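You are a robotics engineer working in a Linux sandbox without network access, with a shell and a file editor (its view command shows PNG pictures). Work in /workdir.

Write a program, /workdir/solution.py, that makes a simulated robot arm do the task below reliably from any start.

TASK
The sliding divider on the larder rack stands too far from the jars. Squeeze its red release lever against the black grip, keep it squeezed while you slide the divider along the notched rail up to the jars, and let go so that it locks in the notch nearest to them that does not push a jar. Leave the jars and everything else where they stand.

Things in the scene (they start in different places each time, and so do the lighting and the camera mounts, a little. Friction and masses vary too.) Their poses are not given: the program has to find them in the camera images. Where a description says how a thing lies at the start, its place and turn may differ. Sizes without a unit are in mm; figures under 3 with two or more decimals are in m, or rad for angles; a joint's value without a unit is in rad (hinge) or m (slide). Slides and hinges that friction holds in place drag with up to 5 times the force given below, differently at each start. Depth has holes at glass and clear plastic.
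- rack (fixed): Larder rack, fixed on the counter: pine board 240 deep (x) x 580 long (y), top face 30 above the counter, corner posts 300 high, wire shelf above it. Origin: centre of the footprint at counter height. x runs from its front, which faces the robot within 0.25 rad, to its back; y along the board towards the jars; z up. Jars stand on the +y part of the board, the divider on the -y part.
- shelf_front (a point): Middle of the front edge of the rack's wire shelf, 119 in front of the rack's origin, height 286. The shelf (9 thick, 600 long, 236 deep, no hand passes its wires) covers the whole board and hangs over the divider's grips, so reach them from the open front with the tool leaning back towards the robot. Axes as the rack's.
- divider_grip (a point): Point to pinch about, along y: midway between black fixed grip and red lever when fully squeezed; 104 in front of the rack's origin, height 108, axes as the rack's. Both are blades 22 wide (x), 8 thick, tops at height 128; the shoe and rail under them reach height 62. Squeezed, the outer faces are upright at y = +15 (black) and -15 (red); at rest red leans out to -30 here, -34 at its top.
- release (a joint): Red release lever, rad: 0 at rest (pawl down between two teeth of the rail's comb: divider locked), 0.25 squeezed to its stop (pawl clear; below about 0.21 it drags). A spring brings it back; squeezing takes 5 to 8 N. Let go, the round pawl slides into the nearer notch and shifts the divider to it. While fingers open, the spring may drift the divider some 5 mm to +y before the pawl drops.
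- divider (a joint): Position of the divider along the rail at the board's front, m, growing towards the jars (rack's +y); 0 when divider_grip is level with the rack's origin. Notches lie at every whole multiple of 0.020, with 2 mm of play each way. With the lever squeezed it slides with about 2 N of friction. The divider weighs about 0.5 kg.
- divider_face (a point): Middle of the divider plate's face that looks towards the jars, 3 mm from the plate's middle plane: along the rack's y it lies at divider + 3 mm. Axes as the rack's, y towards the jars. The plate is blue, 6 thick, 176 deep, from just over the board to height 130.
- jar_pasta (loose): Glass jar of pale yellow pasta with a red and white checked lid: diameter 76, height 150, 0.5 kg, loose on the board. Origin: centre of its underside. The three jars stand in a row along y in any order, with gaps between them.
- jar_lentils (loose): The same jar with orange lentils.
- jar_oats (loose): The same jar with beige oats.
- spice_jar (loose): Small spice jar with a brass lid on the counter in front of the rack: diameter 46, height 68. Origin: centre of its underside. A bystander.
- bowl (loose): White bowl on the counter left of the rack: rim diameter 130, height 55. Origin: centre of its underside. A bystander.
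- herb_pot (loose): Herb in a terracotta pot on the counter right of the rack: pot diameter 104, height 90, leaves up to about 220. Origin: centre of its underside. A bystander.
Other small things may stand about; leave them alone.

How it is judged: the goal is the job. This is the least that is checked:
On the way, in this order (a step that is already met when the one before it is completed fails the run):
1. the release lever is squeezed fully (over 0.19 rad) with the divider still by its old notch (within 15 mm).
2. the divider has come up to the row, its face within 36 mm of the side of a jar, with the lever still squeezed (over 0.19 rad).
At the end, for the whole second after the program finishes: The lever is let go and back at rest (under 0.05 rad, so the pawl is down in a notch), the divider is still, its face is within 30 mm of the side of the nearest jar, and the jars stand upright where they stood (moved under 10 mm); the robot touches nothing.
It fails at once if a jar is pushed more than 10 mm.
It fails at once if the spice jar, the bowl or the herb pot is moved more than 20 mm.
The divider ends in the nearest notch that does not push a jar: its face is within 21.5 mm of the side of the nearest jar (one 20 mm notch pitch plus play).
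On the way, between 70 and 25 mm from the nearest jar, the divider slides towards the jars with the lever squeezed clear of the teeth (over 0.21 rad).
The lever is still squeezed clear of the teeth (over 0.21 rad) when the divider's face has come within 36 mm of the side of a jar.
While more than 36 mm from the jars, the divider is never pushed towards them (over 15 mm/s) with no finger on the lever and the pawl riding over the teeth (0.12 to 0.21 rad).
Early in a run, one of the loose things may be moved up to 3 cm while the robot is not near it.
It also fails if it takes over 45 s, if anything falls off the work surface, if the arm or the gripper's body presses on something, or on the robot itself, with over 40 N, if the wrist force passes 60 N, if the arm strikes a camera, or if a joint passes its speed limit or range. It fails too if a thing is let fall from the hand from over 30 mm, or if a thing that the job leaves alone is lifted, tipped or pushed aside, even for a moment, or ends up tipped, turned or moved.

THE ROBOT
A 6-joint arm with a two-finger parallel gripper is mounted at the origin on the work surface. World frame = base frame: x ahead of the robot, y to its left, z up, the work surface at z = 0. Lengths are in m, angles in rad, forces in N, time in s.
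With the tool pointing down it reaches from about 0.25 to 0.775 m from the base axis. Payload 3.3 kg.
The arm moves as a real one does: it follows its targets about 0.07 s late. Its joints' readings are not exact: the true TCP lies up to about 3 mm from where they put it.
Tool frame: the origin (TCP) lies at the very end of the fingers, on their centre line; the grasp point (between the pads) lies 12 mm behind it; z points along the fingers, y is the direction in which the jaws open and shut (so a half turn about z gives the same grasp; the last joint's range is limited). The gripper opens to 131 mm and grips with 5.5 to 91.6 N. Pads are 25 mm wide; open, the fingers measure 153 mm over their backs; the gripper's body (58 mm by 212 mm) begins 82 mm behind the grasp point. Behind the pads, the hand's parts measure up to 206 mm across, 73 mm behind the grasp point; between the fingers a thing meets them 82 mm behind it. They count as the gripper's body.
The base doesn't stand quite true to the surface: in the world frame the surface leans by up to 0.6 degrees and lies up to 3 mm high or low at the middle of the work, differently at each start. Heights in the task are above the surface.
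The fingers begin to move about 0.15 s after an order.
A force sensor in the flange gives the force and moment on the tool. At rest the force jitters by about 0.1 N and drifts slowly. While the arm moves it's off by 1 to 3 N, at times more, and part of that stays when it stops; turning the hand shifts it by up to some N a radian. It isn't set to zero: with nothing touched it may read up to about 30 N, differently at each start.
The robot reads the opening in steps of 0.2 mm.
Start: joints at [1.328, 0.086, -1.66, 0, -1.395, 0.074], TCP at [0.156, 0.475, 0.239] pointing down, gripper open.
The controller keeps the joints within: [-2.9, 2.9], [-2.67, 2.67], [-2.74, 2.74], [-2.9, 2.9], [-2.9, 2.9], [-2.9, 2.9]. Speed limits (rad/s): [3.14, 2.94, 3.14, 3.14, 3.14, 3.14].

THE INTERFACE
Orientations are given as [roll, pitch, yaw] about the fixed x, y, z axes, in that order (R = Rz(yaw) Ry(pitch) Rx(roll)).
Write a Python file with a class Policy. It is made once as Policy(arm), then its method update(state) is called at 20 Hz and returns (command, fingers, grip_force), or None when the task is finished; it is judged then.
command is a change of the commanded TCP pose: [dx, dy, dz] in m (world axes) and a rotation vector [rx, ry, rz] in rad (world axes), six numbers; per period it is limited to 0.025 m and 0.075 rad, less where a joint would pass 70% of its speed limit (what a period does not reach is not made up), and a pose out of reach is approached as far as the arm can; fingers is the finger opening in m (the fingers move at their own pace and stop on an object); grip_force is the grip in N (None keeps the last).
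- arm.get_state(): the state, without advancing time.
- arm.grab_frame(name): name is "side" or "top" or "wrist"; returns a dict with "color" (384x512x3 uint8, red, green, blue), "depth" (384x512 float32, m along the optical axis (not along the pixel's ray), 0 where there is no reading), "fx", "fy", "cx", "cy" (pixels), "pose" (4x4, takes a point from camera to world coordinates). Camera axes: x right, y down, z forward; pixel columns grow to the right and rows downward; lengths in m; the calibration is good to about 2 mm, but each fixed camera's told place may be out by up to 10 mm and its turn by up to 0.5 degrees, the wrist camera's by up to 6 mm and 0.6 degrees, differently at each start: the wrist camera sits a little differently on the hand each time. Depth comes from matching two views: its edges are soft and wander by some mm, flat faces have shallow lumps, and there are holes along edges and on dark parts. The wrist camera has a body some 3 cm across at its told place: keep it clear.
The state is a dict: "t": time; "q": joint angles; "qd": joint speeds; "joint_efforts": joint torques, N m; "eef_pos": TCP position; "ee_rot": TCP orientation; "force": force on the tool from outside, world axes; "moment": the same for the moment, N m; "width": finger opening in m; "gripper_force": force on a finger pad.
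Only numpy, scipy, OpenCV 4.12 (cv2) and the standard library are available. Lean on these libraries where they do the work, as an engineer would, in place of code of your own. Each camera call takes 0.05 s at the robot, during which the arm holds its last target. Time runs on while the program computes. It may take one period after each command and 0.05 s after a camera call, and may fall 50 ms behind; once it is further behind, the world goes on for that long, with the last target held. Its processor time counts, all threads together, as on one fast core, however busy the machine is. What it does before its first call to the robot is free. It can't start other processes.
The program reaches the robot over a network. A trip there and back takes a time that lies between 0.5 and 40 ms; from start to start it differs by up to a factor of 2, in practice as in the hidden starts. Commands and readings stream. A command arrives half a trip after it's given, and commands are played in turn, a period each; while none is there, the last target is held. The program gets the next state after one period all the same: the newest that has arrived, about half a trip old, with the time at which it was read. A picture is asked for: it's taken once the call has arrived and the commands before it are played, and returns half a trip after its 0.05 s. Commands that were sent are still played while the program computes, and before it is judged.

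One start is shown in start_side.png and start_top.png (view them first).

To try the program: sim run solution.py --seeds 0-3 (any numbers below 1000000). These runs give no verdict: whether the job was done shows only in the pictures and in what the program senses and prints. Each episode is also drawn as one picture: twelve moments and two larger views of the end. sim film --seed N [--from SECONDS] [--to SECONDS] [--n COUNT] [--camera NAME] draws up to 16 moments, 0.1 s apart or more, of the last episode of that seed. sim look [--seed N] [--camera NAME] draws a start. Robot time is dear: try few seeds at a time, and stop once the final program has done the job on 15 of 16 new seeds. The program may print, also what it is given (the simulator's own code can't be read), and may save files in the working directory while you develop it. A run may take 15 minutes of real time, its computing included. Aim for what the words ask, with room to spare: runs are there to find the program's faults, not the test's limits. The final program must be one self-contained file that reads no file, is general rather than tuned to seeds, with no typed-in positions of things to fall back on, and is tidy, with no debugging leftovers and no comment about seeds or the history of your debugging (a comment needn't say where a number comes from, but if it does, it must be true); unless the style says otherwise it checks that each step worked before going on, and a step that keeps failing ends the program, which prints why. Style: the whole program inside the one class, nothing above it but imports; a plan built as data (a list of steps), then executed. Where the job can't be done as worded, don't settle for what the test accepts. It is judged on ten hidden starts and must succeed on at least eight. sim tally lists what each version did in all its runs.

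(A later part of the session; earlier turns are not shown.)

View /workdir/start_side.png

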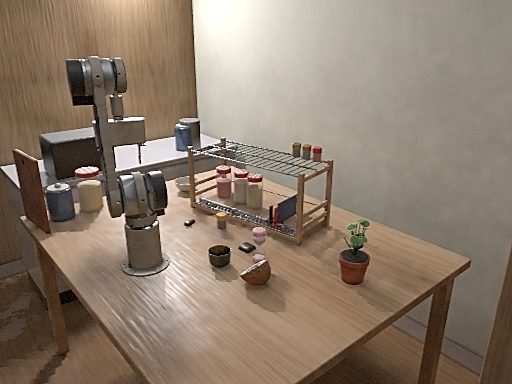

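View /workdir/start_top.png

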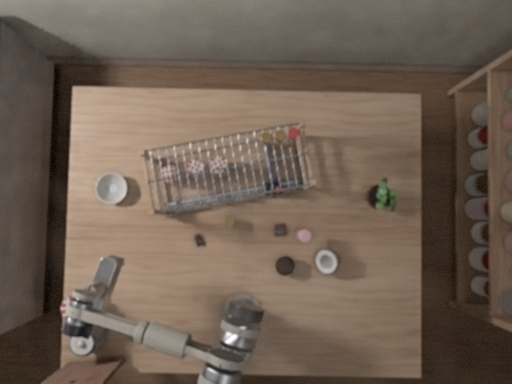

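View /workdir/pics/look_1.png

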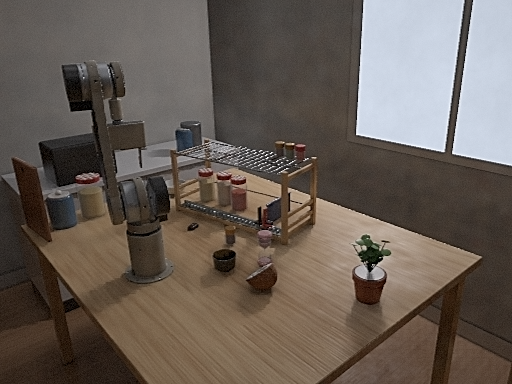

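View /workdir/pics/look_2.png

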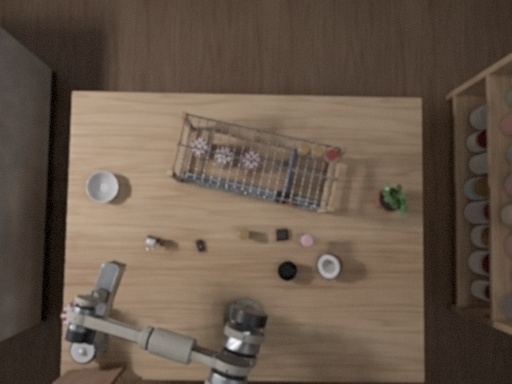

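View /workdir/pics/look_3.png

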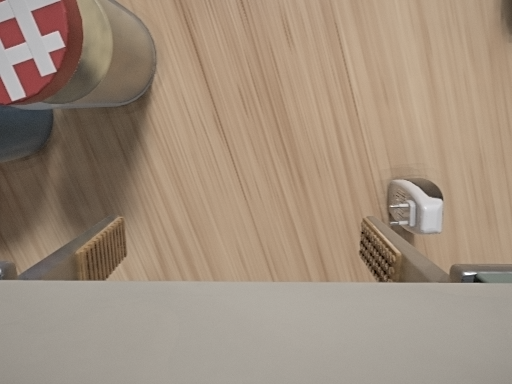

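```bash
cd /workdir; mkdir -p dev data; cat > dev/probe0.py <<'E'
import numpy as np, pickle, time
class Policy:
    def __init__(s, arm):
        s.arm=arm
    def update(s, st):
        d={n:s.arm.grab_frame(n) for n in ('side','top','wrist')}
        d['st']=st
        import os
        k=len([f for f in os.listdir('/workdir/data') if f.startswith('p0_')])
        pickle.dump(d,open('/workdir/data/p0_%d_%d.pkl'%(k,int(abs(d['top']['pose'][0,3])*1e5)),'wb'))
        np.set_printoptions(precision=4,suppress=True)
        print(st)
        for n in ('side','top','wrist'): print(n,d[n]['fx'],d[n]['fy'],d[n]['cx'],d[n]['cy'],'\n',d[n]['pose'])
        return None
E
sim run dev/probe0.py --seeds 0-3; ls data pics
```

```text
seed 0: ran (1.48 s)
  peaks (forces smoothed over 0.04 s; joint_speed as a share of its limit): {'wrist_N': 0.01, 'joint_speed': 0.0}
  printed:
    {'t': 0.0, 'q': array([ 1.328 ,  0.0865, -1.6608,  0.0001, -1.3952,  0.074 ]), 'qd': array([ 0.0005, -0.0003, -0.0007, -0.0009, -0.0019, -0.    ]), 'joint_efforts': array([ -0.011 , -28.6163,  19.0415,  -0.9722,  -0.0324,   0.0029]), 'eef_pos': array([0.1557, 0.4749, 0.2381]), 'ee_rot': array([-3.1415,  0.0009,  1.254 ]), 'force': array([  3.6485,   6.4118, -10.7014]), 'moment': array([ 0.1629, -0.2112, -0.0703]), 'gripper_force': 0.0, 'width': 0.131217}
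    side 429.1506432271453 429.1506432271453 258.7939808511753 186.62308026929662 
     [[ 0.7675 -0.2147  0.604  -0.5524]
     [-0.641  -0.2601  0.7221 -1.3006]
     [ 0.0021 -0.9414 -0.3373  0.7788]
     [ 0.      0.      0.      1.    ]]
    top 502.05568946146667 502.05568946146667 248.31315759142515 189.956365138472 
     [[-0.0102 -0.9976  0.0687  0.3975]
     [-0.9999  0.0105  0.0046 -0.0165]
     [-0.0053 -0.0687 -0.9976  2.0974]
     [ 0.      0.      0.      1.    ]]
    wrist 347.61405761674223 347.61405761674223 253.88570605546101 184.39225918374794 
     [[ 0.9506 -0.3021 -0.072   0.1841]
     [-0.3106 -0.9258 -0.2153  0.5369]
     [-0.0016  0.227  -0.9739  0.4208]
     [ 0.      0.      0.      1.    ]]
seed 1: ran (1.47 s)
  peaks (forces smoothed over 0.04 s; joint_speed as a share of its limit): {'wrist_N': 0.03, 'joint_speed': 0.0}
  printed:
    {'t': 0.0, 'q': array([ 1.328 ,  0.0865, -1.6608,  0.0001, -1.3952,  0.074 ]), 'qd': array([-0.0002,  0.0003, -0.0009, -0.0003,  0.0012,  0.0009]), 'joint_efforts': array([ -0.1863, -22.1954,  19.0978,  -0.9948,   0.0029,   0.0065]), 'eef_pos': array([0.1557, 0.4749, 0.2381]), 'ee_rot': array([-3.1416,  0.0009,  1.254 ]), 'force': array([ 0.7889, -6.5408, -2.7711]), 'moment': array([-0.0657,  0.0262, -0.0701]), 'gripper_force': 0.0, 'width': 0.131217}
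    side 429.1506432271453 429.1506432271453 258.7939808511753 186.62308026929662 
     [[ 0.7576 -0.2548  0.6009 -0.5462]
     [-0.6519 -0.2506  0.7157 -1.2819]
     [-0.0318 -0.934  -0.356   0.8076]
     [ 0.      0.      0.      1.    ]]
    top 502.05568946146667 502.05568946146667 248.31315759142515 189.956365138472 
     [[-0.0201 -0.9976  0.0665  0.3921]
     [-0.9998  0.0204  0.0046  0.0084]
     [-0.0059 -0.0664 -0.9978  2.1136]
     [ 0.      0.      0.      1.    ]]
    wrist 347.61405761674223 347.61405761674223 253.88570605546101 184.39225918374794 
     [[ 0.9506 -0.3021 -0.072   0.1841]
     [-0.3106 -0.9258 -0.2153  0.5369]
     [-0.0016  0.227  -0.9739  0.4208]
     [ 0.      0.      0.      1.    ]]
seed 2: ran (1.47 s)
  peaks (forces smoothed over 0.04 s; joint_speed as a share of its limit): {'wrist_N': 0.03, 'joint_speed': 0.0}
  printed:
    {'t': 0.0, 'q': array([ 1.328 ,  0.0865, -1.6608,  0.0001, -1.3952,  0.074 ]), 'qd': array([-0.0003, -0.0005,  0.0007,  0.0003,  0.0008, -0.0007]), 'joint_efforts': array([  0.0331, -22.4888,  19.0288,  -0.9667,  -0.0382,  -0.005 ]), 'eef_pos': array([0.1557, 0.4749, 0.2381]), 'ee_rot': array([-3.1415,  0.0009,  1.254 ]), 'force': array([-0.2782, -2.1404, -9.2976]), 'moment': array([ 0.0737,  0.1293, -0.0311]), 'gripper_force': 0.0, 'width': 0.131217}
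    side 429.1506432271453 429.1506432271453 258.7939808511753 186.62308026929662 
     [[ 0.7591 -0.2203  0.6125 -0.5569]
     [-0.6509 -0.2687  0.71   -1.2816]
     [ 0.0082 -0.9377 -0.3474  0.8092]
     [ 0.      0.      0.      1.    ]]
    top 502.05568946146667 502.05568946146667 248.31315759142515 189.956365138472 
     [[ 0.014  -0.9969  0.0773  0.3858]
     [-0.9999 -0.0145 -0.0066  0.0076]
     [ 0.0077 -0.0772 -0.997   2.1217]
     [ 0.      0.      0.      1.    ]]
    wrist 347.61405761674223 347.61405761674223 253.88570605546101 184.39225918374794 
     [[ 0.9506 -0.3021 -0.072   0.1841]
     [-0.3106 -0.9258 -0.2153  0.5369]
     [-0.0016  0.227  -0.9739  0.4208]
     [ 0.      0.      0.      1.    ]]
seed 3: ran (1.47 s)
  peaks (forces smoothed over 0.04 s; joint_speed as a share of its limit): {'wrist_N': 0.03, 'joint_speed': 0.0}
  printed:
    {'t': 0.0, 'q': array([ 1.328 ,  0.0865, -1.6608,  0.0001, -1.3952,  0.074 ]), 'qd': array([-0.0007,  0.0007,  0.0004,  0.0006, -0.001 , -0.0006]), 'joint_efforts': array([  0.2161, -22.4394,  22.972 ,  -0.9284,  -0.0279,  -0.001 ]), 'eef_pos': array([0.1557, 0.4749, 0.2381]), 'ee_rot': array([-3.1416,  0.0009,  1.254 ]), 'force': array([3.1566, 0.2766, 0.8599]), 'moment': array([ 0.0047, -0.0432, -0.0175]), 'gripper_force': 0.0, 'width': 0.131217}
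    side 429.1506432271453 429.1506432271453 258.7939808511753 186.62308026929662 
     [[ 0.7578 -0.2014  0.6206 -0.5808]
     [-0.6521 -0.2647  0.7104 -1.2708]
     [ 0.0212 -0.9431 -0.3319  0.7689]
     [ 0.      0.      0.      1.    ]]
    top 502.05568946146667 502.05568946146667 248.31315759142515 189.956365138472 
     [[ 0.0236 -0.9977  0.0642  0.3811]
     [-0.9997 -0.0233  0.0053 -0.0003]
     [-0.0038 -0.0643 -0.9979  2.1188]
     [ 0.      0.      0.      1.    ]]
    wrist 347.61405761674223 347.61405761674223 253.88570605546101 184.39225918374794 
     [[ 0.9505 -0.3021 -0.072   0.1841]
     [-0.3106 -0.9258 -0.2153  0.5369]
     [-0.0016  0.227  -0.9739  0.4208]
     [ 0.      0.      0.      1.    ]]
4 run
data:
p0_0_38583.pkl
p0_1_39213.pkl
p0_2_38107.pkl
p0_3_39745.pkl

pics:
look_1.png
look_2.png
look_3.png
```

```bash
cd /workdir; cat > dev/u.py <<'E'
import numpy as np, cv2, pickle, glob
np.set_printoptions(precision=4,suppress=True,linewidth=160)
def cloud(f):
    d=f['depth']; v,u=np.mgrid[:d.shape[0],:d.shape[1]]
    P=np.stack([(u-f['cx'])/f['fx']*d,(v-f['cy'])/f['fy']*d,d],-1)
    return P@f['pose'][:3,:3].T+f['pose'][:3,3], d>0
def cm(a,lo,hi,ok=None):
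    im=cv2.applyColorMap(np.clip((a-lo)/(hi-lo)*255,0,255).astype(np.uint8),cv2.COLORMAP_TURBO)
    if ok is not None: im[~ok]=0
    return im
def up(im,k): return cv2.resize(im,None,fx=k,fy=k,interpolation=cv2.INTER_NEAREST)
E
cat > dev/v0.py <<'E'
from u import *
rows=[]
for fn in sorted(glob.glob('../data/p0_*'))[:4]:
    d=pickle.load(open(fn,'rb'))
    r=[]
    for n,sl in (('top',np.s_[100:290,120:380]),('side',np.s_[110:300,130:390])):
        f=d[n];P,ok=cloud(f)
        r+= [up(f['color'][sl][...,::-1],2),up(cm(P[...,2],-.02,.35,ok)[sl],2)]
    rows.append(np.hstack(r))
cv2.imwrite('../pics/v0.png',np.vstack(rows))
from scipy.spatial.transform import Rotation as Ro
st=d['st'];R=Ro.from_euler('xyz',st['ee_rot']).as_matrix();T=np.eye(4);T[:3,:3]=R;T[:3,3]=st['eef_pos']
print(np.linalg.inv(T)@d['wrist']['pose'])
f=d['wrist'];P,ok=cloud(f);cv2.imwrite('../pics/v1.png',np.hstack([f['color'][...,::-1],cm(f['depth'],0,.5,ok)]))
E
cd dev; python3 v0.py
```

View /workdir/pics/v0.png

View /workdir/pics/v1.png

```text
[[ 0.001  -0.9741 -0.2262  0.0676]
 [ 1.      0.0013 -0.0013  0.0077]
 [ 0.0015 -0.2262  0.9741 -0.1828]
 [ 0.      0.      0.      1.    ]]
```

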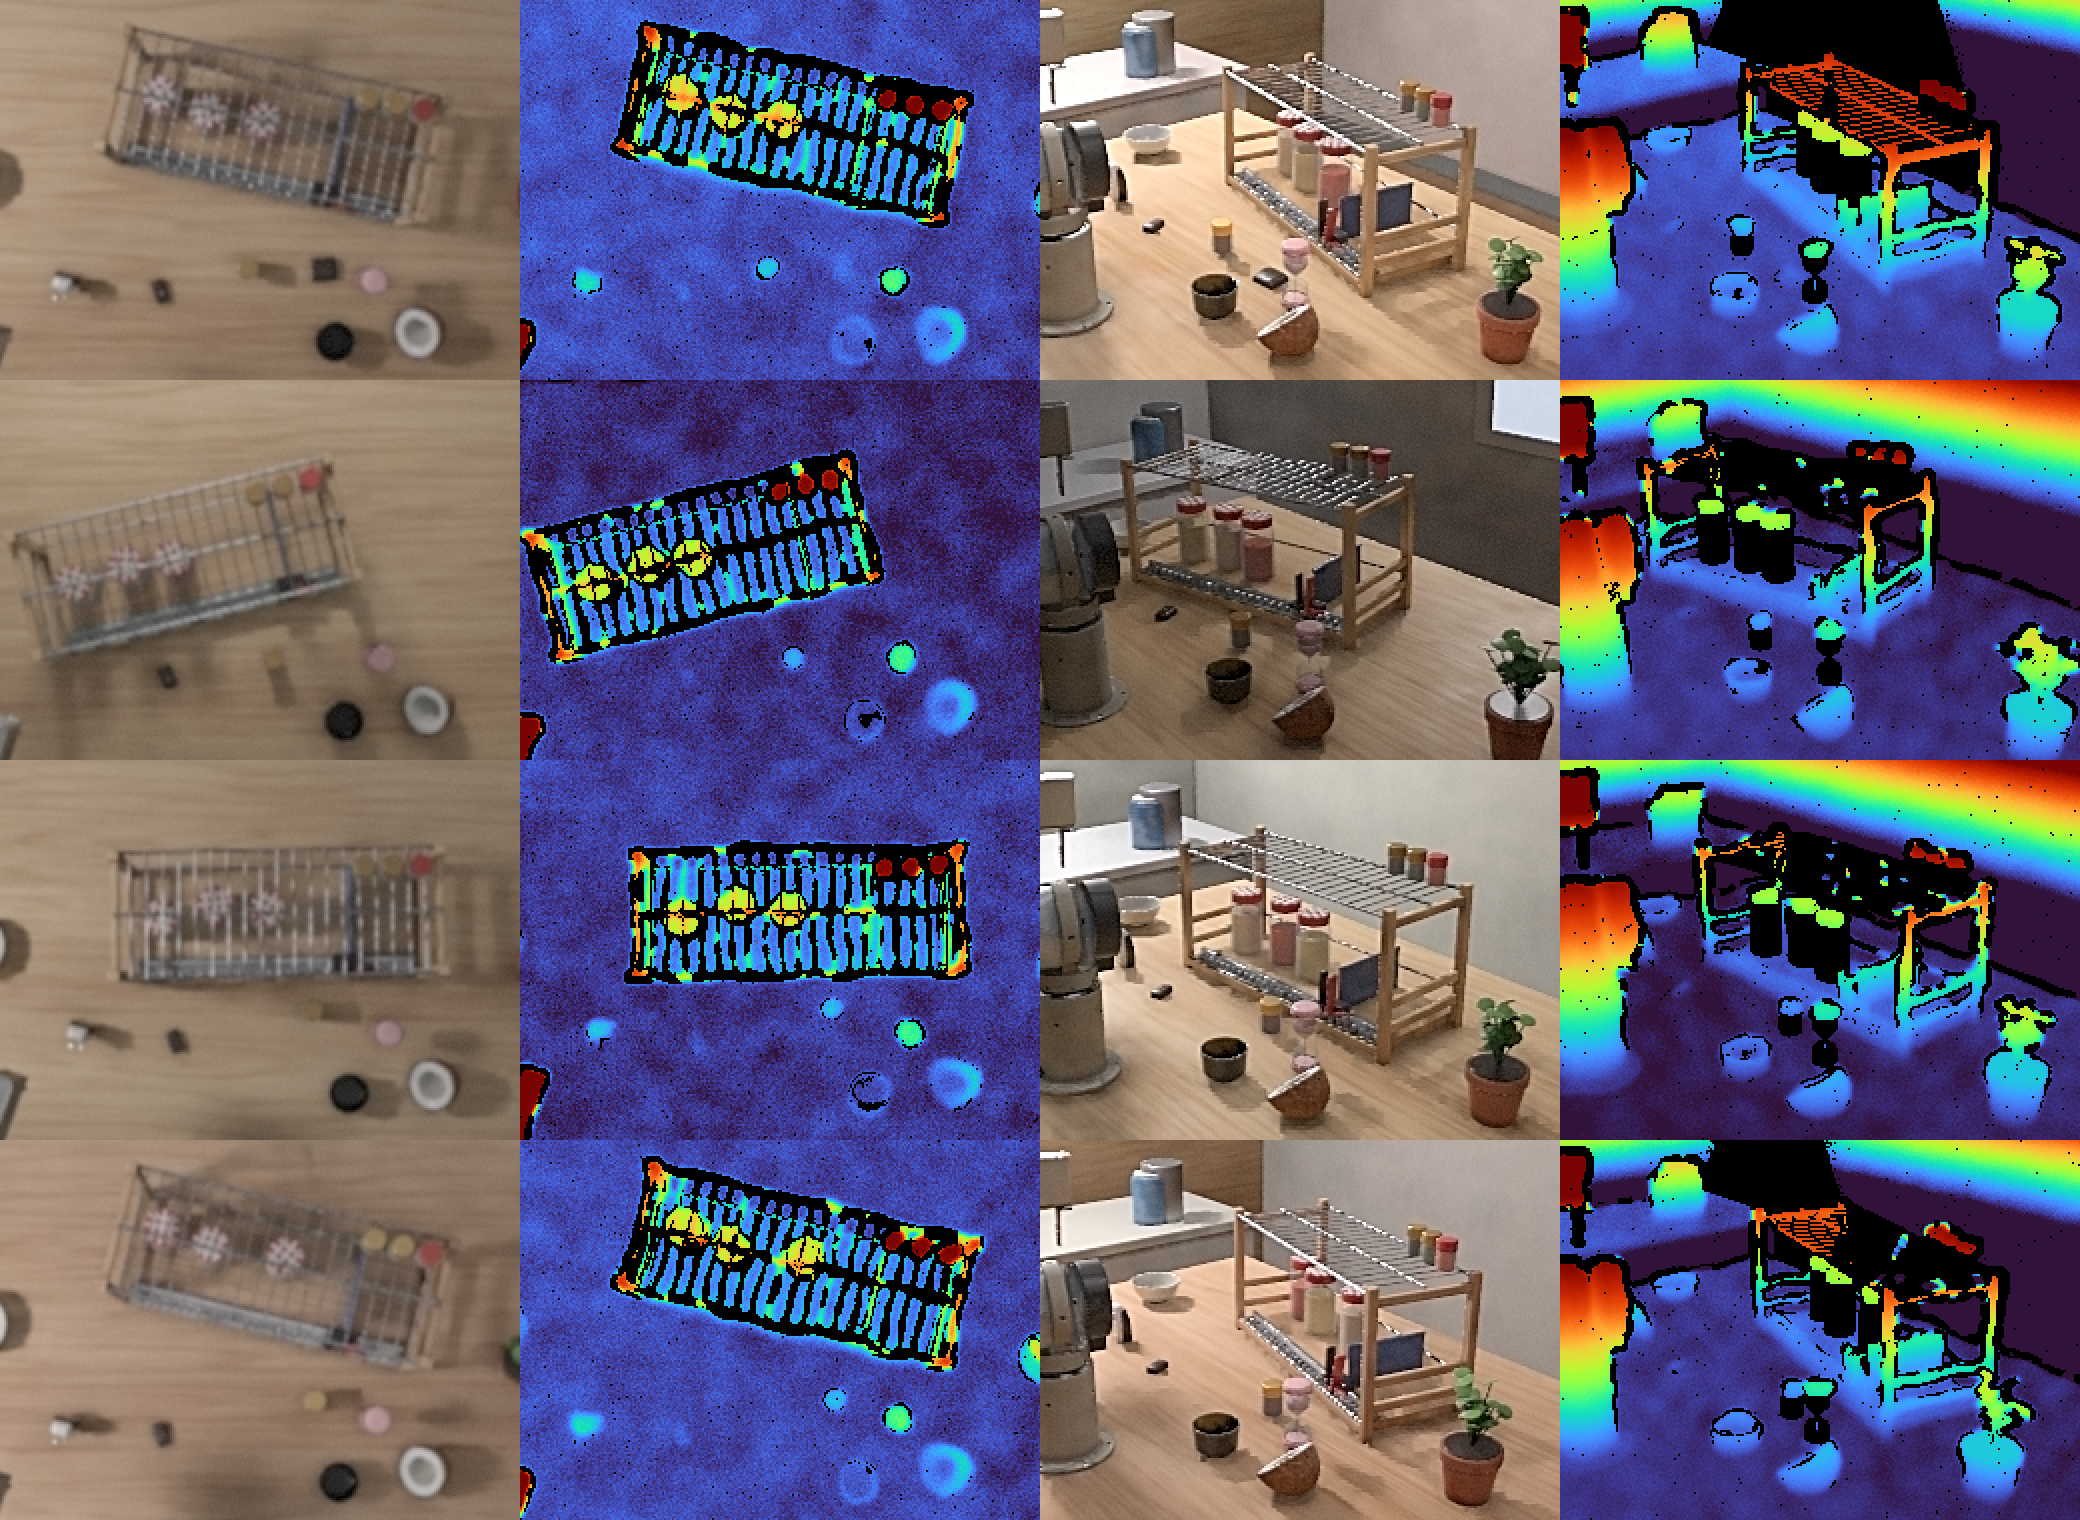

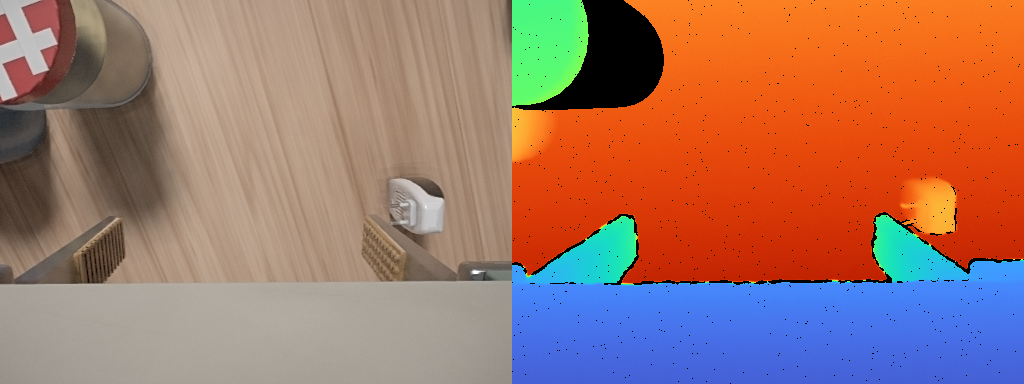

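```bash
cd /workdir/dev; cat > rack.py <<'E'
from u import *
def find_rack(f,dbg=None):
    P,ok=cloud(f)
    m=((~ok)|(P[...,2]>0.06)).astype(np.uint8)
    m=cv2.morphologyEx(m,cv2.MORPH_OPEN,np.ones((2,2),np.uint8))
    m=cv2.morphologyEx(m,cv2.MORPH_CLOSE,np.ones((3,3),np.uint8))
    cs,_=cv2.findContours(m,cv2.RETR_EXTERNAL,cv2.CHAIN_APPROX_NONE)
    m[:]=0; cv2.drawContours(m,cs,-1,1,-1)
    m=cv2.morphologyEx(m,cv2.MORPH_OPEN,cv2.getStructuringElement(cv2.MORPH_ELLIPSE,(21,21)))
    cs,_=cv2.findContours(m,cv2.RETR_EXTERNAL,cv2.CHAIN_APPROX_NONE)
    out=[]
    for c in cs:
        c=c[:,0].astype(float)
        r=np.c_[(c[:,0]-f['cx'])/f['fx'],(c[:,1]-f['cy'])/f['fy'],np.ones(len(c))]@f['pose'][:3,:3].T
        o=f['pose'][:3,3]; p=o+r*((0.286-o[2])/r[:,2:])
        (x,y),(a,b),ang=cv2.minAreaRect(p[:,:2].astype(np.float32))
        if a>b: a,b,ang=b,a,ang+90
        yaw=np.radians((ang+90)%180-90)
        out.append((abs(a-.26)+abs(b-.62),x,y,yaw,a,b))
    return sorted(out)
if __name__=='__main__':
  for fn in sorted(glob.glob('../data/p0_*')):
    d=pickle.load(open(fn,'rb')); o=find_rack(d['top']); print(np.array(o[:2]))
    P,ok=cloud(d['top']); m=ok&(P[...,0]>.2)&(P[...,0]<.42)&(P[...,1]>-.32)&(P[...,1]<0)&(P[...,2]>.1)&(P[...,2]<.2); print(np.median(P[m],0))
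E
python3 rack.py
cat > probe1.py <<'E'
import numpy as np, pickle, time
from scipy.spatial.transform import Rotation as Ro
class Policy:
    def __init__(s, arm):
        s.arm=arm; s.g=None; s.log=[]; s.fr=[]
    def ori(s,yaw,lean): return Ro.from_euler('z',yaw)*Ro.from_euler('y',-lean)*Ro.from_euler('x',np.pi)
    def go(s,p,R,T):
        p0=s.st['eef_pos'];R0=Ro.from_euler('xyz',s.st['ee_rot']);d=np.r_[np.array(p)-p0,(R*R0.inv()).as_rotvec()]
        n=int(T*20);u=np.linspace(0,1,n+1);u=u*u*(3-2*u)
        for k in np.diff(u): yield d*k
        for i in range(5): yield np.zeros(6)
    def run(s):
        yield from s.go([.3,.35,.33],s.ori(.8,0),1.2)
        yield from s.go([.32,.1,.25],s.ori(.0,.3),1.8)
        s.fr.append(s.arm.grab_frame('wrist'))
        yield from s.go([.36,.0,.25],s.ori(.3,.5),1.2)
        s.fr.append(s.arm.grab_frame('wrist'));s.fr.append(s.arm.grab_frame('side'))
        yield from s.go([.38,-.1,.25],s.ori(0,.6),1.2)
        s.fr.append(s.arm.grab_frame('wrist'));s.fr.append(s.arm.grab_frame('side'))
        pickle.dump((s.log,s.fr),open('/workdir/data/p1.pkl','wb'))
    def update(s, st):
        s.st=st; s.log.append(st)
        if s.g is None: s.g=s.run()
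        c=next(s.g,None)
        return None if c is None else (c,.08,20)
E
cd ..; sim run dev/probe1.py --seeds 0 --film
```

```text
[[ 0.0076  0.6311 -0.0352 -0.2161  0.2609  0.6267]
 [ 0.2541  0.0513  0.2885 -0.1352  0.385   0.7492]]
[ 0.3453 -0.2369  0.1259]
[[ 0.0143  0.522   0.1476  0.2341  0.2524  0.6267]
 [ 0.1106 -0.0378  0.1937 -0.0182  0.2668  0.5163]]
[ 0.3294 -0.2227  0.121 ]
[[ 0.0014  0.5519 -0.0332  0.0354  0.2599  0.6187]
 [ 0.2423 -0.003   0.285  -0.3215  0.39    0.7323]]
[ 0.333  -0.257   0.1179]
[[ 0.0106  0.6198 -0.0518 -0.2507  0.2594  0.63  ]
 [ 0.2457  0.0026  0.3042 -0.3333  0.3968  0.7289]]
[ 0.3389 -0.2407  0.1246]
seed 0: ran (8.01 s)
  peaks (forces smoothed over 0.04 s; joint_speed as a share of its limit): {'wrist_N': 1.45, 'joint_speed': 0.42}
seed 0 drawn, picture: /workdir/pics/film_5_0.png
1 run
```

View /workdir/pics/film_5_0.png

```bash
cd /workdir/dev; cat > kin.py <<'E'
from u import *
from scipy.spatial.transform import Rotation as Ro
from scipy.optimize import least_squares
log,fr=pickle.load(open('../data/p1.pkl','rb'))
q=np.array([s['q'] for s in log]);p=np.array([s['eef_pos'] for s in log]);R=Ro.from_euler('xyz',[s['ee_rot'] for s in log])
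print(np.c_[q,p][::10])
import itertools
best=[]
for sg in itertools.product([1,-1],repeat=5):
    Rr=Ro.from_euler('z',q[:,0])
    for i,a in enumerate('yyzyz'): Rr=Rr*Ro.from_euler(a,sg[i]*q[:,i+1])
    E=Rr.inv()*R; best.append(((E*E.mean().inv()).magnitude().max(),sg,E.mean().as_rotvec()))
best.sort(key=lambda x:x[0]);print(best[:2]); sg=best[0][1]
Rs=[Ro.from_euler('z',q[:,0])]
for i,a in enumerate('yyzyz'): Rs.append(Rs[-1]*Ro.from_euler(a,sg[i]*q[:,i+1]))
M=[r.as_matrix() for r in Rs]
cols={'d1':M[0][:,:,2],'a1':M[0][:,:,0],'lat':M[0][:,:,1],'L1':M[1][:,:,2],'a2':M[1][:,:,0],'L2':M[2][:,:,2],'a3':M[2][:,:,0],'w4':M[3][:,:,1],'x4':M[3][:,:,0],'L3':M[4][:,:,2],'x5':M[4][:,:,0]}
A=np.stack([c.ravel() for c in cols.values()],1);x=np.linalg.lstsq(A,p.ravel(),rcond=None)[0];print(dict(zip(cols,x.round(4))),abs(A@x-p.ravel()).max())
w=[f for f in fr if f['fx']<400];s=[f for f in fr if f['fx']>400]
cv2.imwrite('../pics/v1.png',np.vstack([np.hstack([f['color'][...,::-1] for f in w]),np.hstack([cm(cloud(f)[0][...,2],0,.3,f['depth']>0) for f in w]),np.hstack([f['color'][...,::-1] for f in s+s[:1]])]))
E
python3 kin.py
```

View /workdir/pics/v1.png

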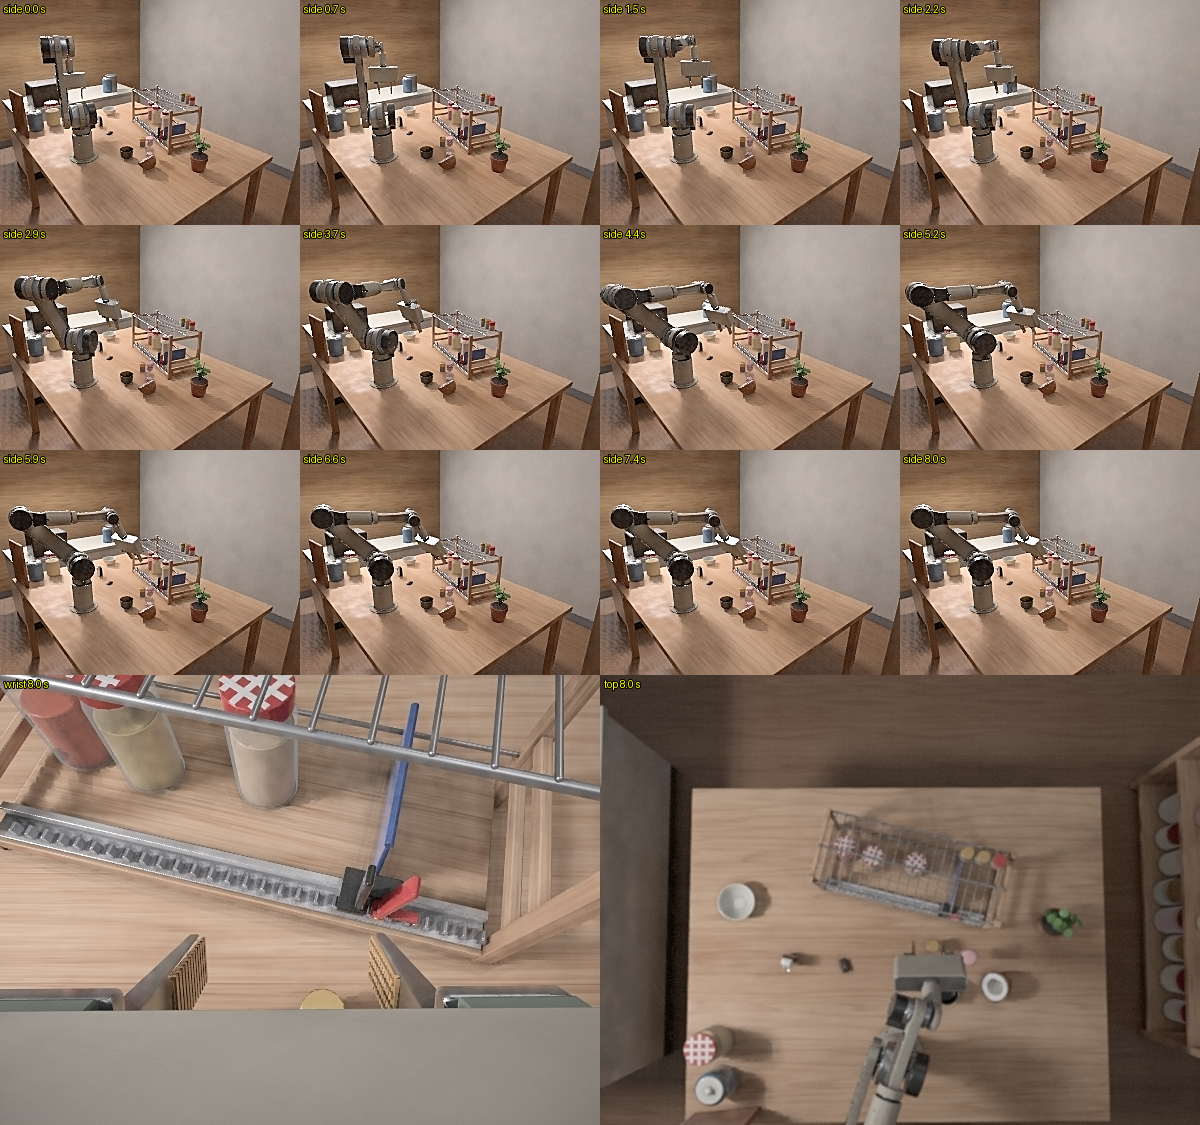

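```text
[[ 1.328   0.0865 -1.6608  0.0001 -1.3952  0.074   0.1557  0.4749  0.2381]
 [ 1.2261  0.0281 -1.6634  0.0001 -1.448   0.102   0.1971  0.4398  0.2654]
 [ 0.997  -0.0325 -1.6148  0.0001 -1.5604  0.1368  0.2802  0.3655  0.3168]
 [ 0.9413 -0.0341 -1.5873  0.0001 -1.5871  0.1427  0.3002  0.3495  0.3306]
 [ 0.9023 -0.1492 -1.7262 -0.0282 -1.5215  0.2387  0.3026  0.3077  0.3171]
 [ 0.7848 -0.3998 -2.004  -0.0987 -1.3985  0.4404  0.3101  0.2101  0.2857]
 [ 0.6345 -0.6027 -2.2094 -0.1587 -1.3102  0.5859  0.3171  0.1222  0.2574]
 [ 0.5863 -0.6457 -2.254  -0.1712 -1.2855  0.6133  0.3198  0.1006  0.25  ]
 [ 0.4456 -0.7123 -2.295  -0.1288 -1.2248  0.378   0.3321  0.0715  0.25  ]
 [ 0.0432 -0.7695 -2.3285  0.1081 -1.1206 -0.2407  0.3547  0.0125  0.2506]
 [-0.0669 -0.7573 -2.3256  0.1911 -1.1093 -0.4103  0.3597 -0.0009  0.2495]
 [-0.1615 -0.7599 -2.336   0.2028 -1.0675 -0.4127  0.368  -0.0341  0.2506]
 [-0.3044 -0.751  -2.3506  0.2209 -0.9846 -0.4043  0.3793 -0.09    0.2522]]
[(np.float64(8.143614555177948e-16), (1, -1, 1, -1, 1), array([0.    , 0.    , 3.1416])), (np.float64(0.2979781806564343), (-1, 1, -1, -1, -1), array([ 3.1301,  0.0024, -0.0852]))]
{'d1': np.float64(0.279), 'a1': np.float64(-0.0), 'lat': np.float64(0.0135), 'L1': np.float64(0.3918), 'a2': np.float64(0.0), 'L2': np.float64(0.4722), 'a3': np.float64(0.0), 'w4': np.float64(-0.0504), 'x4': np.float64(-0.0), 'L3': np.float64(0.3483), 'x5': np.float64(-0.0)} 1.942890293094024e-15
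```

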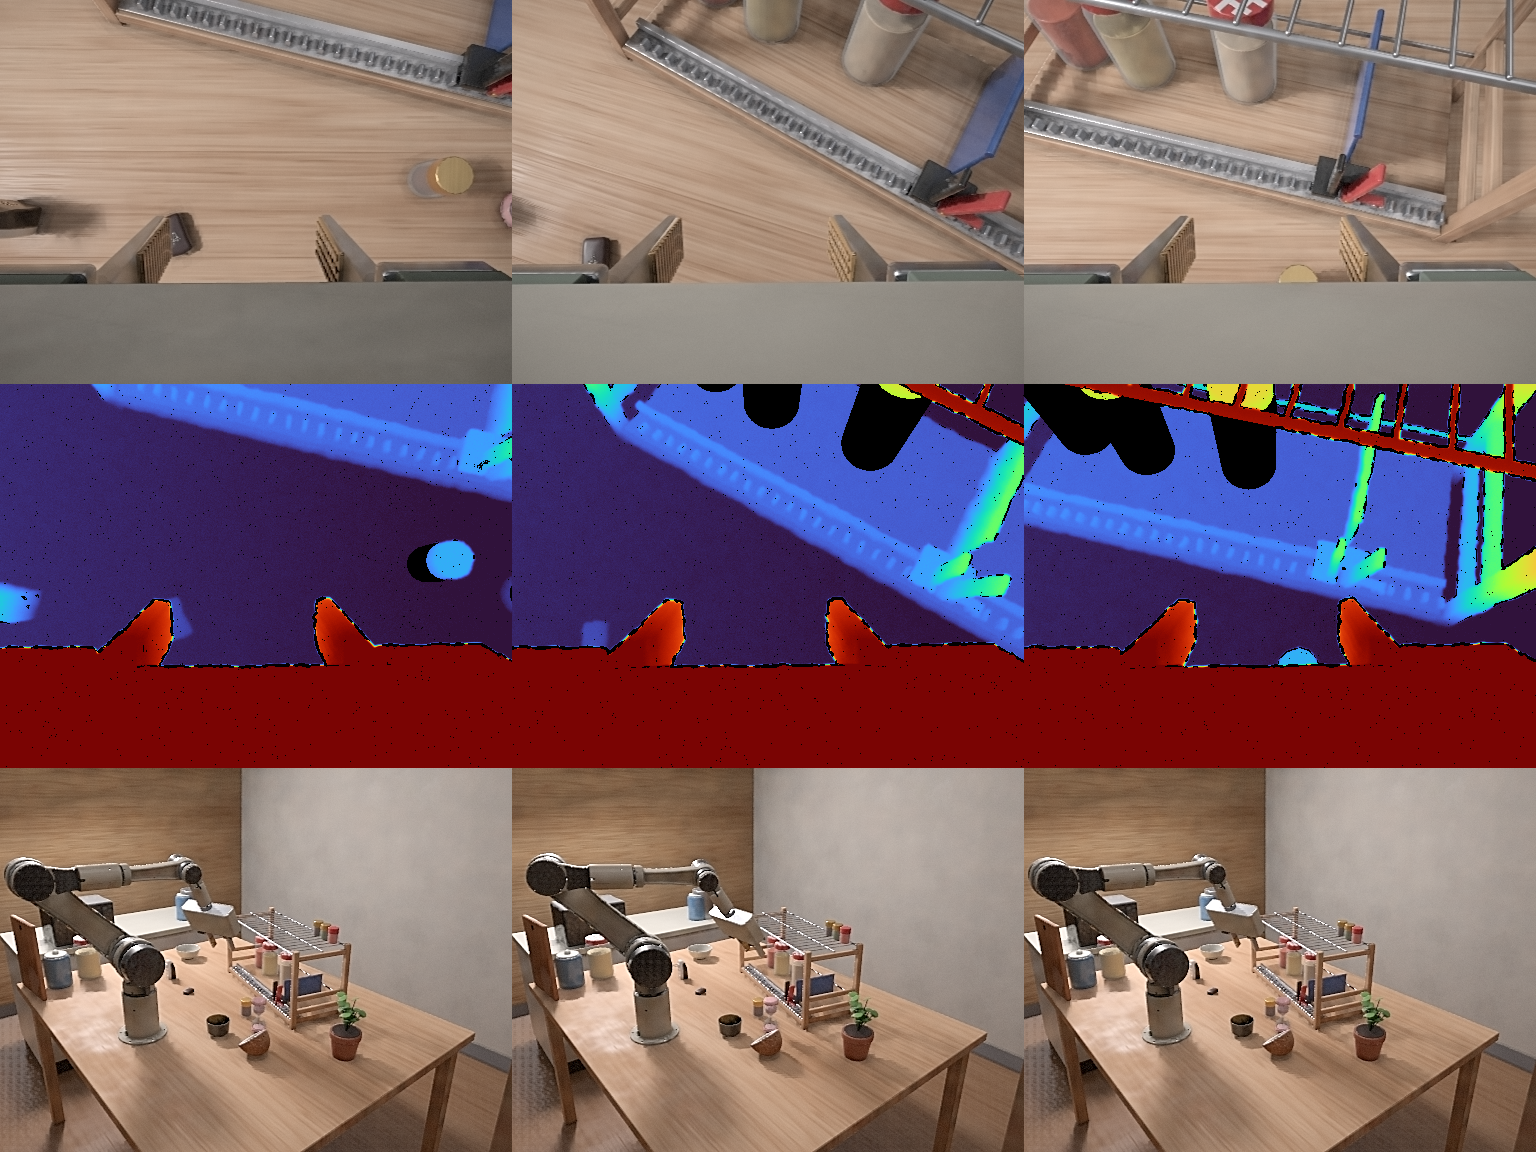

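```bash
cd /workdir/dev; cat > g.py <<'E'
from u import *
from scipy.spatial.transform import Rotation as Ro
log,fr=pickle.load(open('../data/p1.pkl','rb'))
w=[f for f in fr if f['fx']<400]
f=w[2];P,ok=cloud(f)
a=-.2161;Rr=Ro.from_euler('z',a).as_matrix();Q=(P-[.6311,-.0352,0])@Rr
c=f['color'][...,::-1]
cv2.imwrite('../pics/v0.png',np.vstack([cv2.resize(c[:250],None,fx=3,fy=3,interpolation=cv2.INTER_CUBIC),up(np.where(ok[...,None],c,c//2)[:250],3)]))
def plot(Q,C,i,j,ri,rj,s=2500):
    im=np.full((int((rj[1]-rj[0])*s),int((ri[1]-ri[0])*s),3),255,np.uint8)
    for k in np.arange(-1,1,.02):
        col=(200,200,200) if abs(round(k*10)-k*10)>.01 else (90,90,90)
        x=int((k-ri[0])*s);y=int((rj[1]-k)*s);cv2.line(im,(x,0),(x,9999),col);cv2.line(im,(0,y),(9999,y),col)
    for p,cc in zip(Q,C): cv2.circle(im,(int((p[i]-ri[0])*s),int((rj[1]-p[j])*s)),1,cc.tolist(),-1)
    return im
m=ok&(Q[...,2]>.01)
A=plot(Q[m],c[m],1,0,(-.36,.32),(-.16,.14));B=plot(Q[m],c[m],0,2,(-.2,.14),(0,.32)); m&=Q[...,0]<-.08;C=plot(Q[m],c[m],1,2,(-.36,-.02),(0,.32))
cv2.imwrite('../pics/v1.png',np.vstack([A[:,:1698],np.hstack([B,C])[:,:1698]]))
from scipy.optimize import least_squares
def fk(q):
    R=Ro.from_euler('z',q[0]);p=R.apply([0,.0135,.279]);R=R*Ro.from_euler('y',q[1]);p+=R.apply([0,0,.3918]);R=R*Ro.from_euler('y',-q[2]);p+=R.apply([0,0,.4722])
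    R=R*Ro.from_euler('z',q[3]);p+=R.apply([0,-.0504,0]);R=R*Ro.from_euler('y',-q[4]);p+=R.apply([0,0,.3483]);return p,R*Ro.from_euler('z',q[5]+np.pi)
for D in (.52,.54,.58,.63):
  for th in (40,45,50):
    o=[]
    for y in (-.2,-.1,0,.05,.1):
      R=Ro.from_euler('y',-np.radians(th))*Ro.from_euler('x',np.pi);p=np.array([D-.104,y,.108])+R.apply([0,0,.012])
      r=least_squares(lambda q:np.r_[fk(q)[0]-p,(fk(q)[1]*R.inv()).as_rotvec()],[0,-.5,-2.4,0,-.6,0]);o.append(r.x[2:5].round(2))
    print(D,th,*o)
E
python3 g.py
```

View /workdir/pics/v0.png

View /workdir/pics/v1.png

```text
0.52 40 [-2.39  0.86 -0.59] [-2.56  0.55 -0.41] [-2.71 -0.36 -0.31] [-2.73 -0.72 -0.36] [-2.7  -0.93 -0.42]
0.52 45 [-2.43  1.07 -0.62] [-2.6   0.84 -0.39] [-2.81 -0.61 -0.19] [-2.82 -1.08 -0.26] [-2.78 -1.27 -0.38]
0.52 50 [-2.46  1.27 -0.68] [-2.64  1.18 -0.43] [-2.92 -1.45  0.04] [-2.9  -1.8  -0.12] [-2.84 -1.7  -0.35]
0.54 40 [-2.36  0.86 -0.56] [-2.52  0.56 -0.38] [-2.67 -0.38 -0.26] [-2.68 -0.76 -0.3 ] [-2.66 -0.97 -0.37]
0.54 45 [-2.39  1.08 -0.58] [-2.55  0.87 -0.35] [-2.77 -0.75 -0.12] [-2.78 -1.24 -0.19] [-2.74 -1.38 -0.32]
0.54 50 [-2.43  1.3  -0.64] [-2.59  1.25 -0.4 ] [-2.87 -1.41  0.03] [-2.84 -2.27 -0.05] [-2.8  -1.9  -0.29]
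0.58 40 [-2.28  0.85 -0.5 ] [-2.43  0.56 -0.32] [-2.57 -0.42 -0.2 ] [-2.59 -0.84 -0.23] [-2.57 -1.04 -0.3 ]
0.58 45 [-2.32  1.1  -0.51] [-2.46  0.93 -0.29] [-2.7  -1.39  0.01] [-2.69 -1.77 -0.08] [-2.65 -1.61 -0.24]
0.58 50 [-2.36  1.34 -0.56] [-2.5   1.37 -0.34] [-2.55  1.31 -0.01] [-2.57 -4.08  0.03] [-2.69 -2.25 -0.24]
0.63 40 [-2.18  0.82 -0.45] [-2.31  0.53 -0.28] [-2.45 -0.45 -0.15] [-2.48 -0.9  -0.18] [-2.46 -1.1  -0.24]
0.63 45 [-2.22  1.1  -0.45] [-2.34  0.95 -0.24] [-2.57 -1.28  0.01] [-2.53 -2.46 -0.01] [-2.53 -1.84 -0.18]
0.63 50 [-2.26  1.38 -0.49] [-2.57 -0.91  0.29] [-2.43  1.14  0.02] [-2.41  1.6   0.1 ] [-2.38  1.64  0.23]
```

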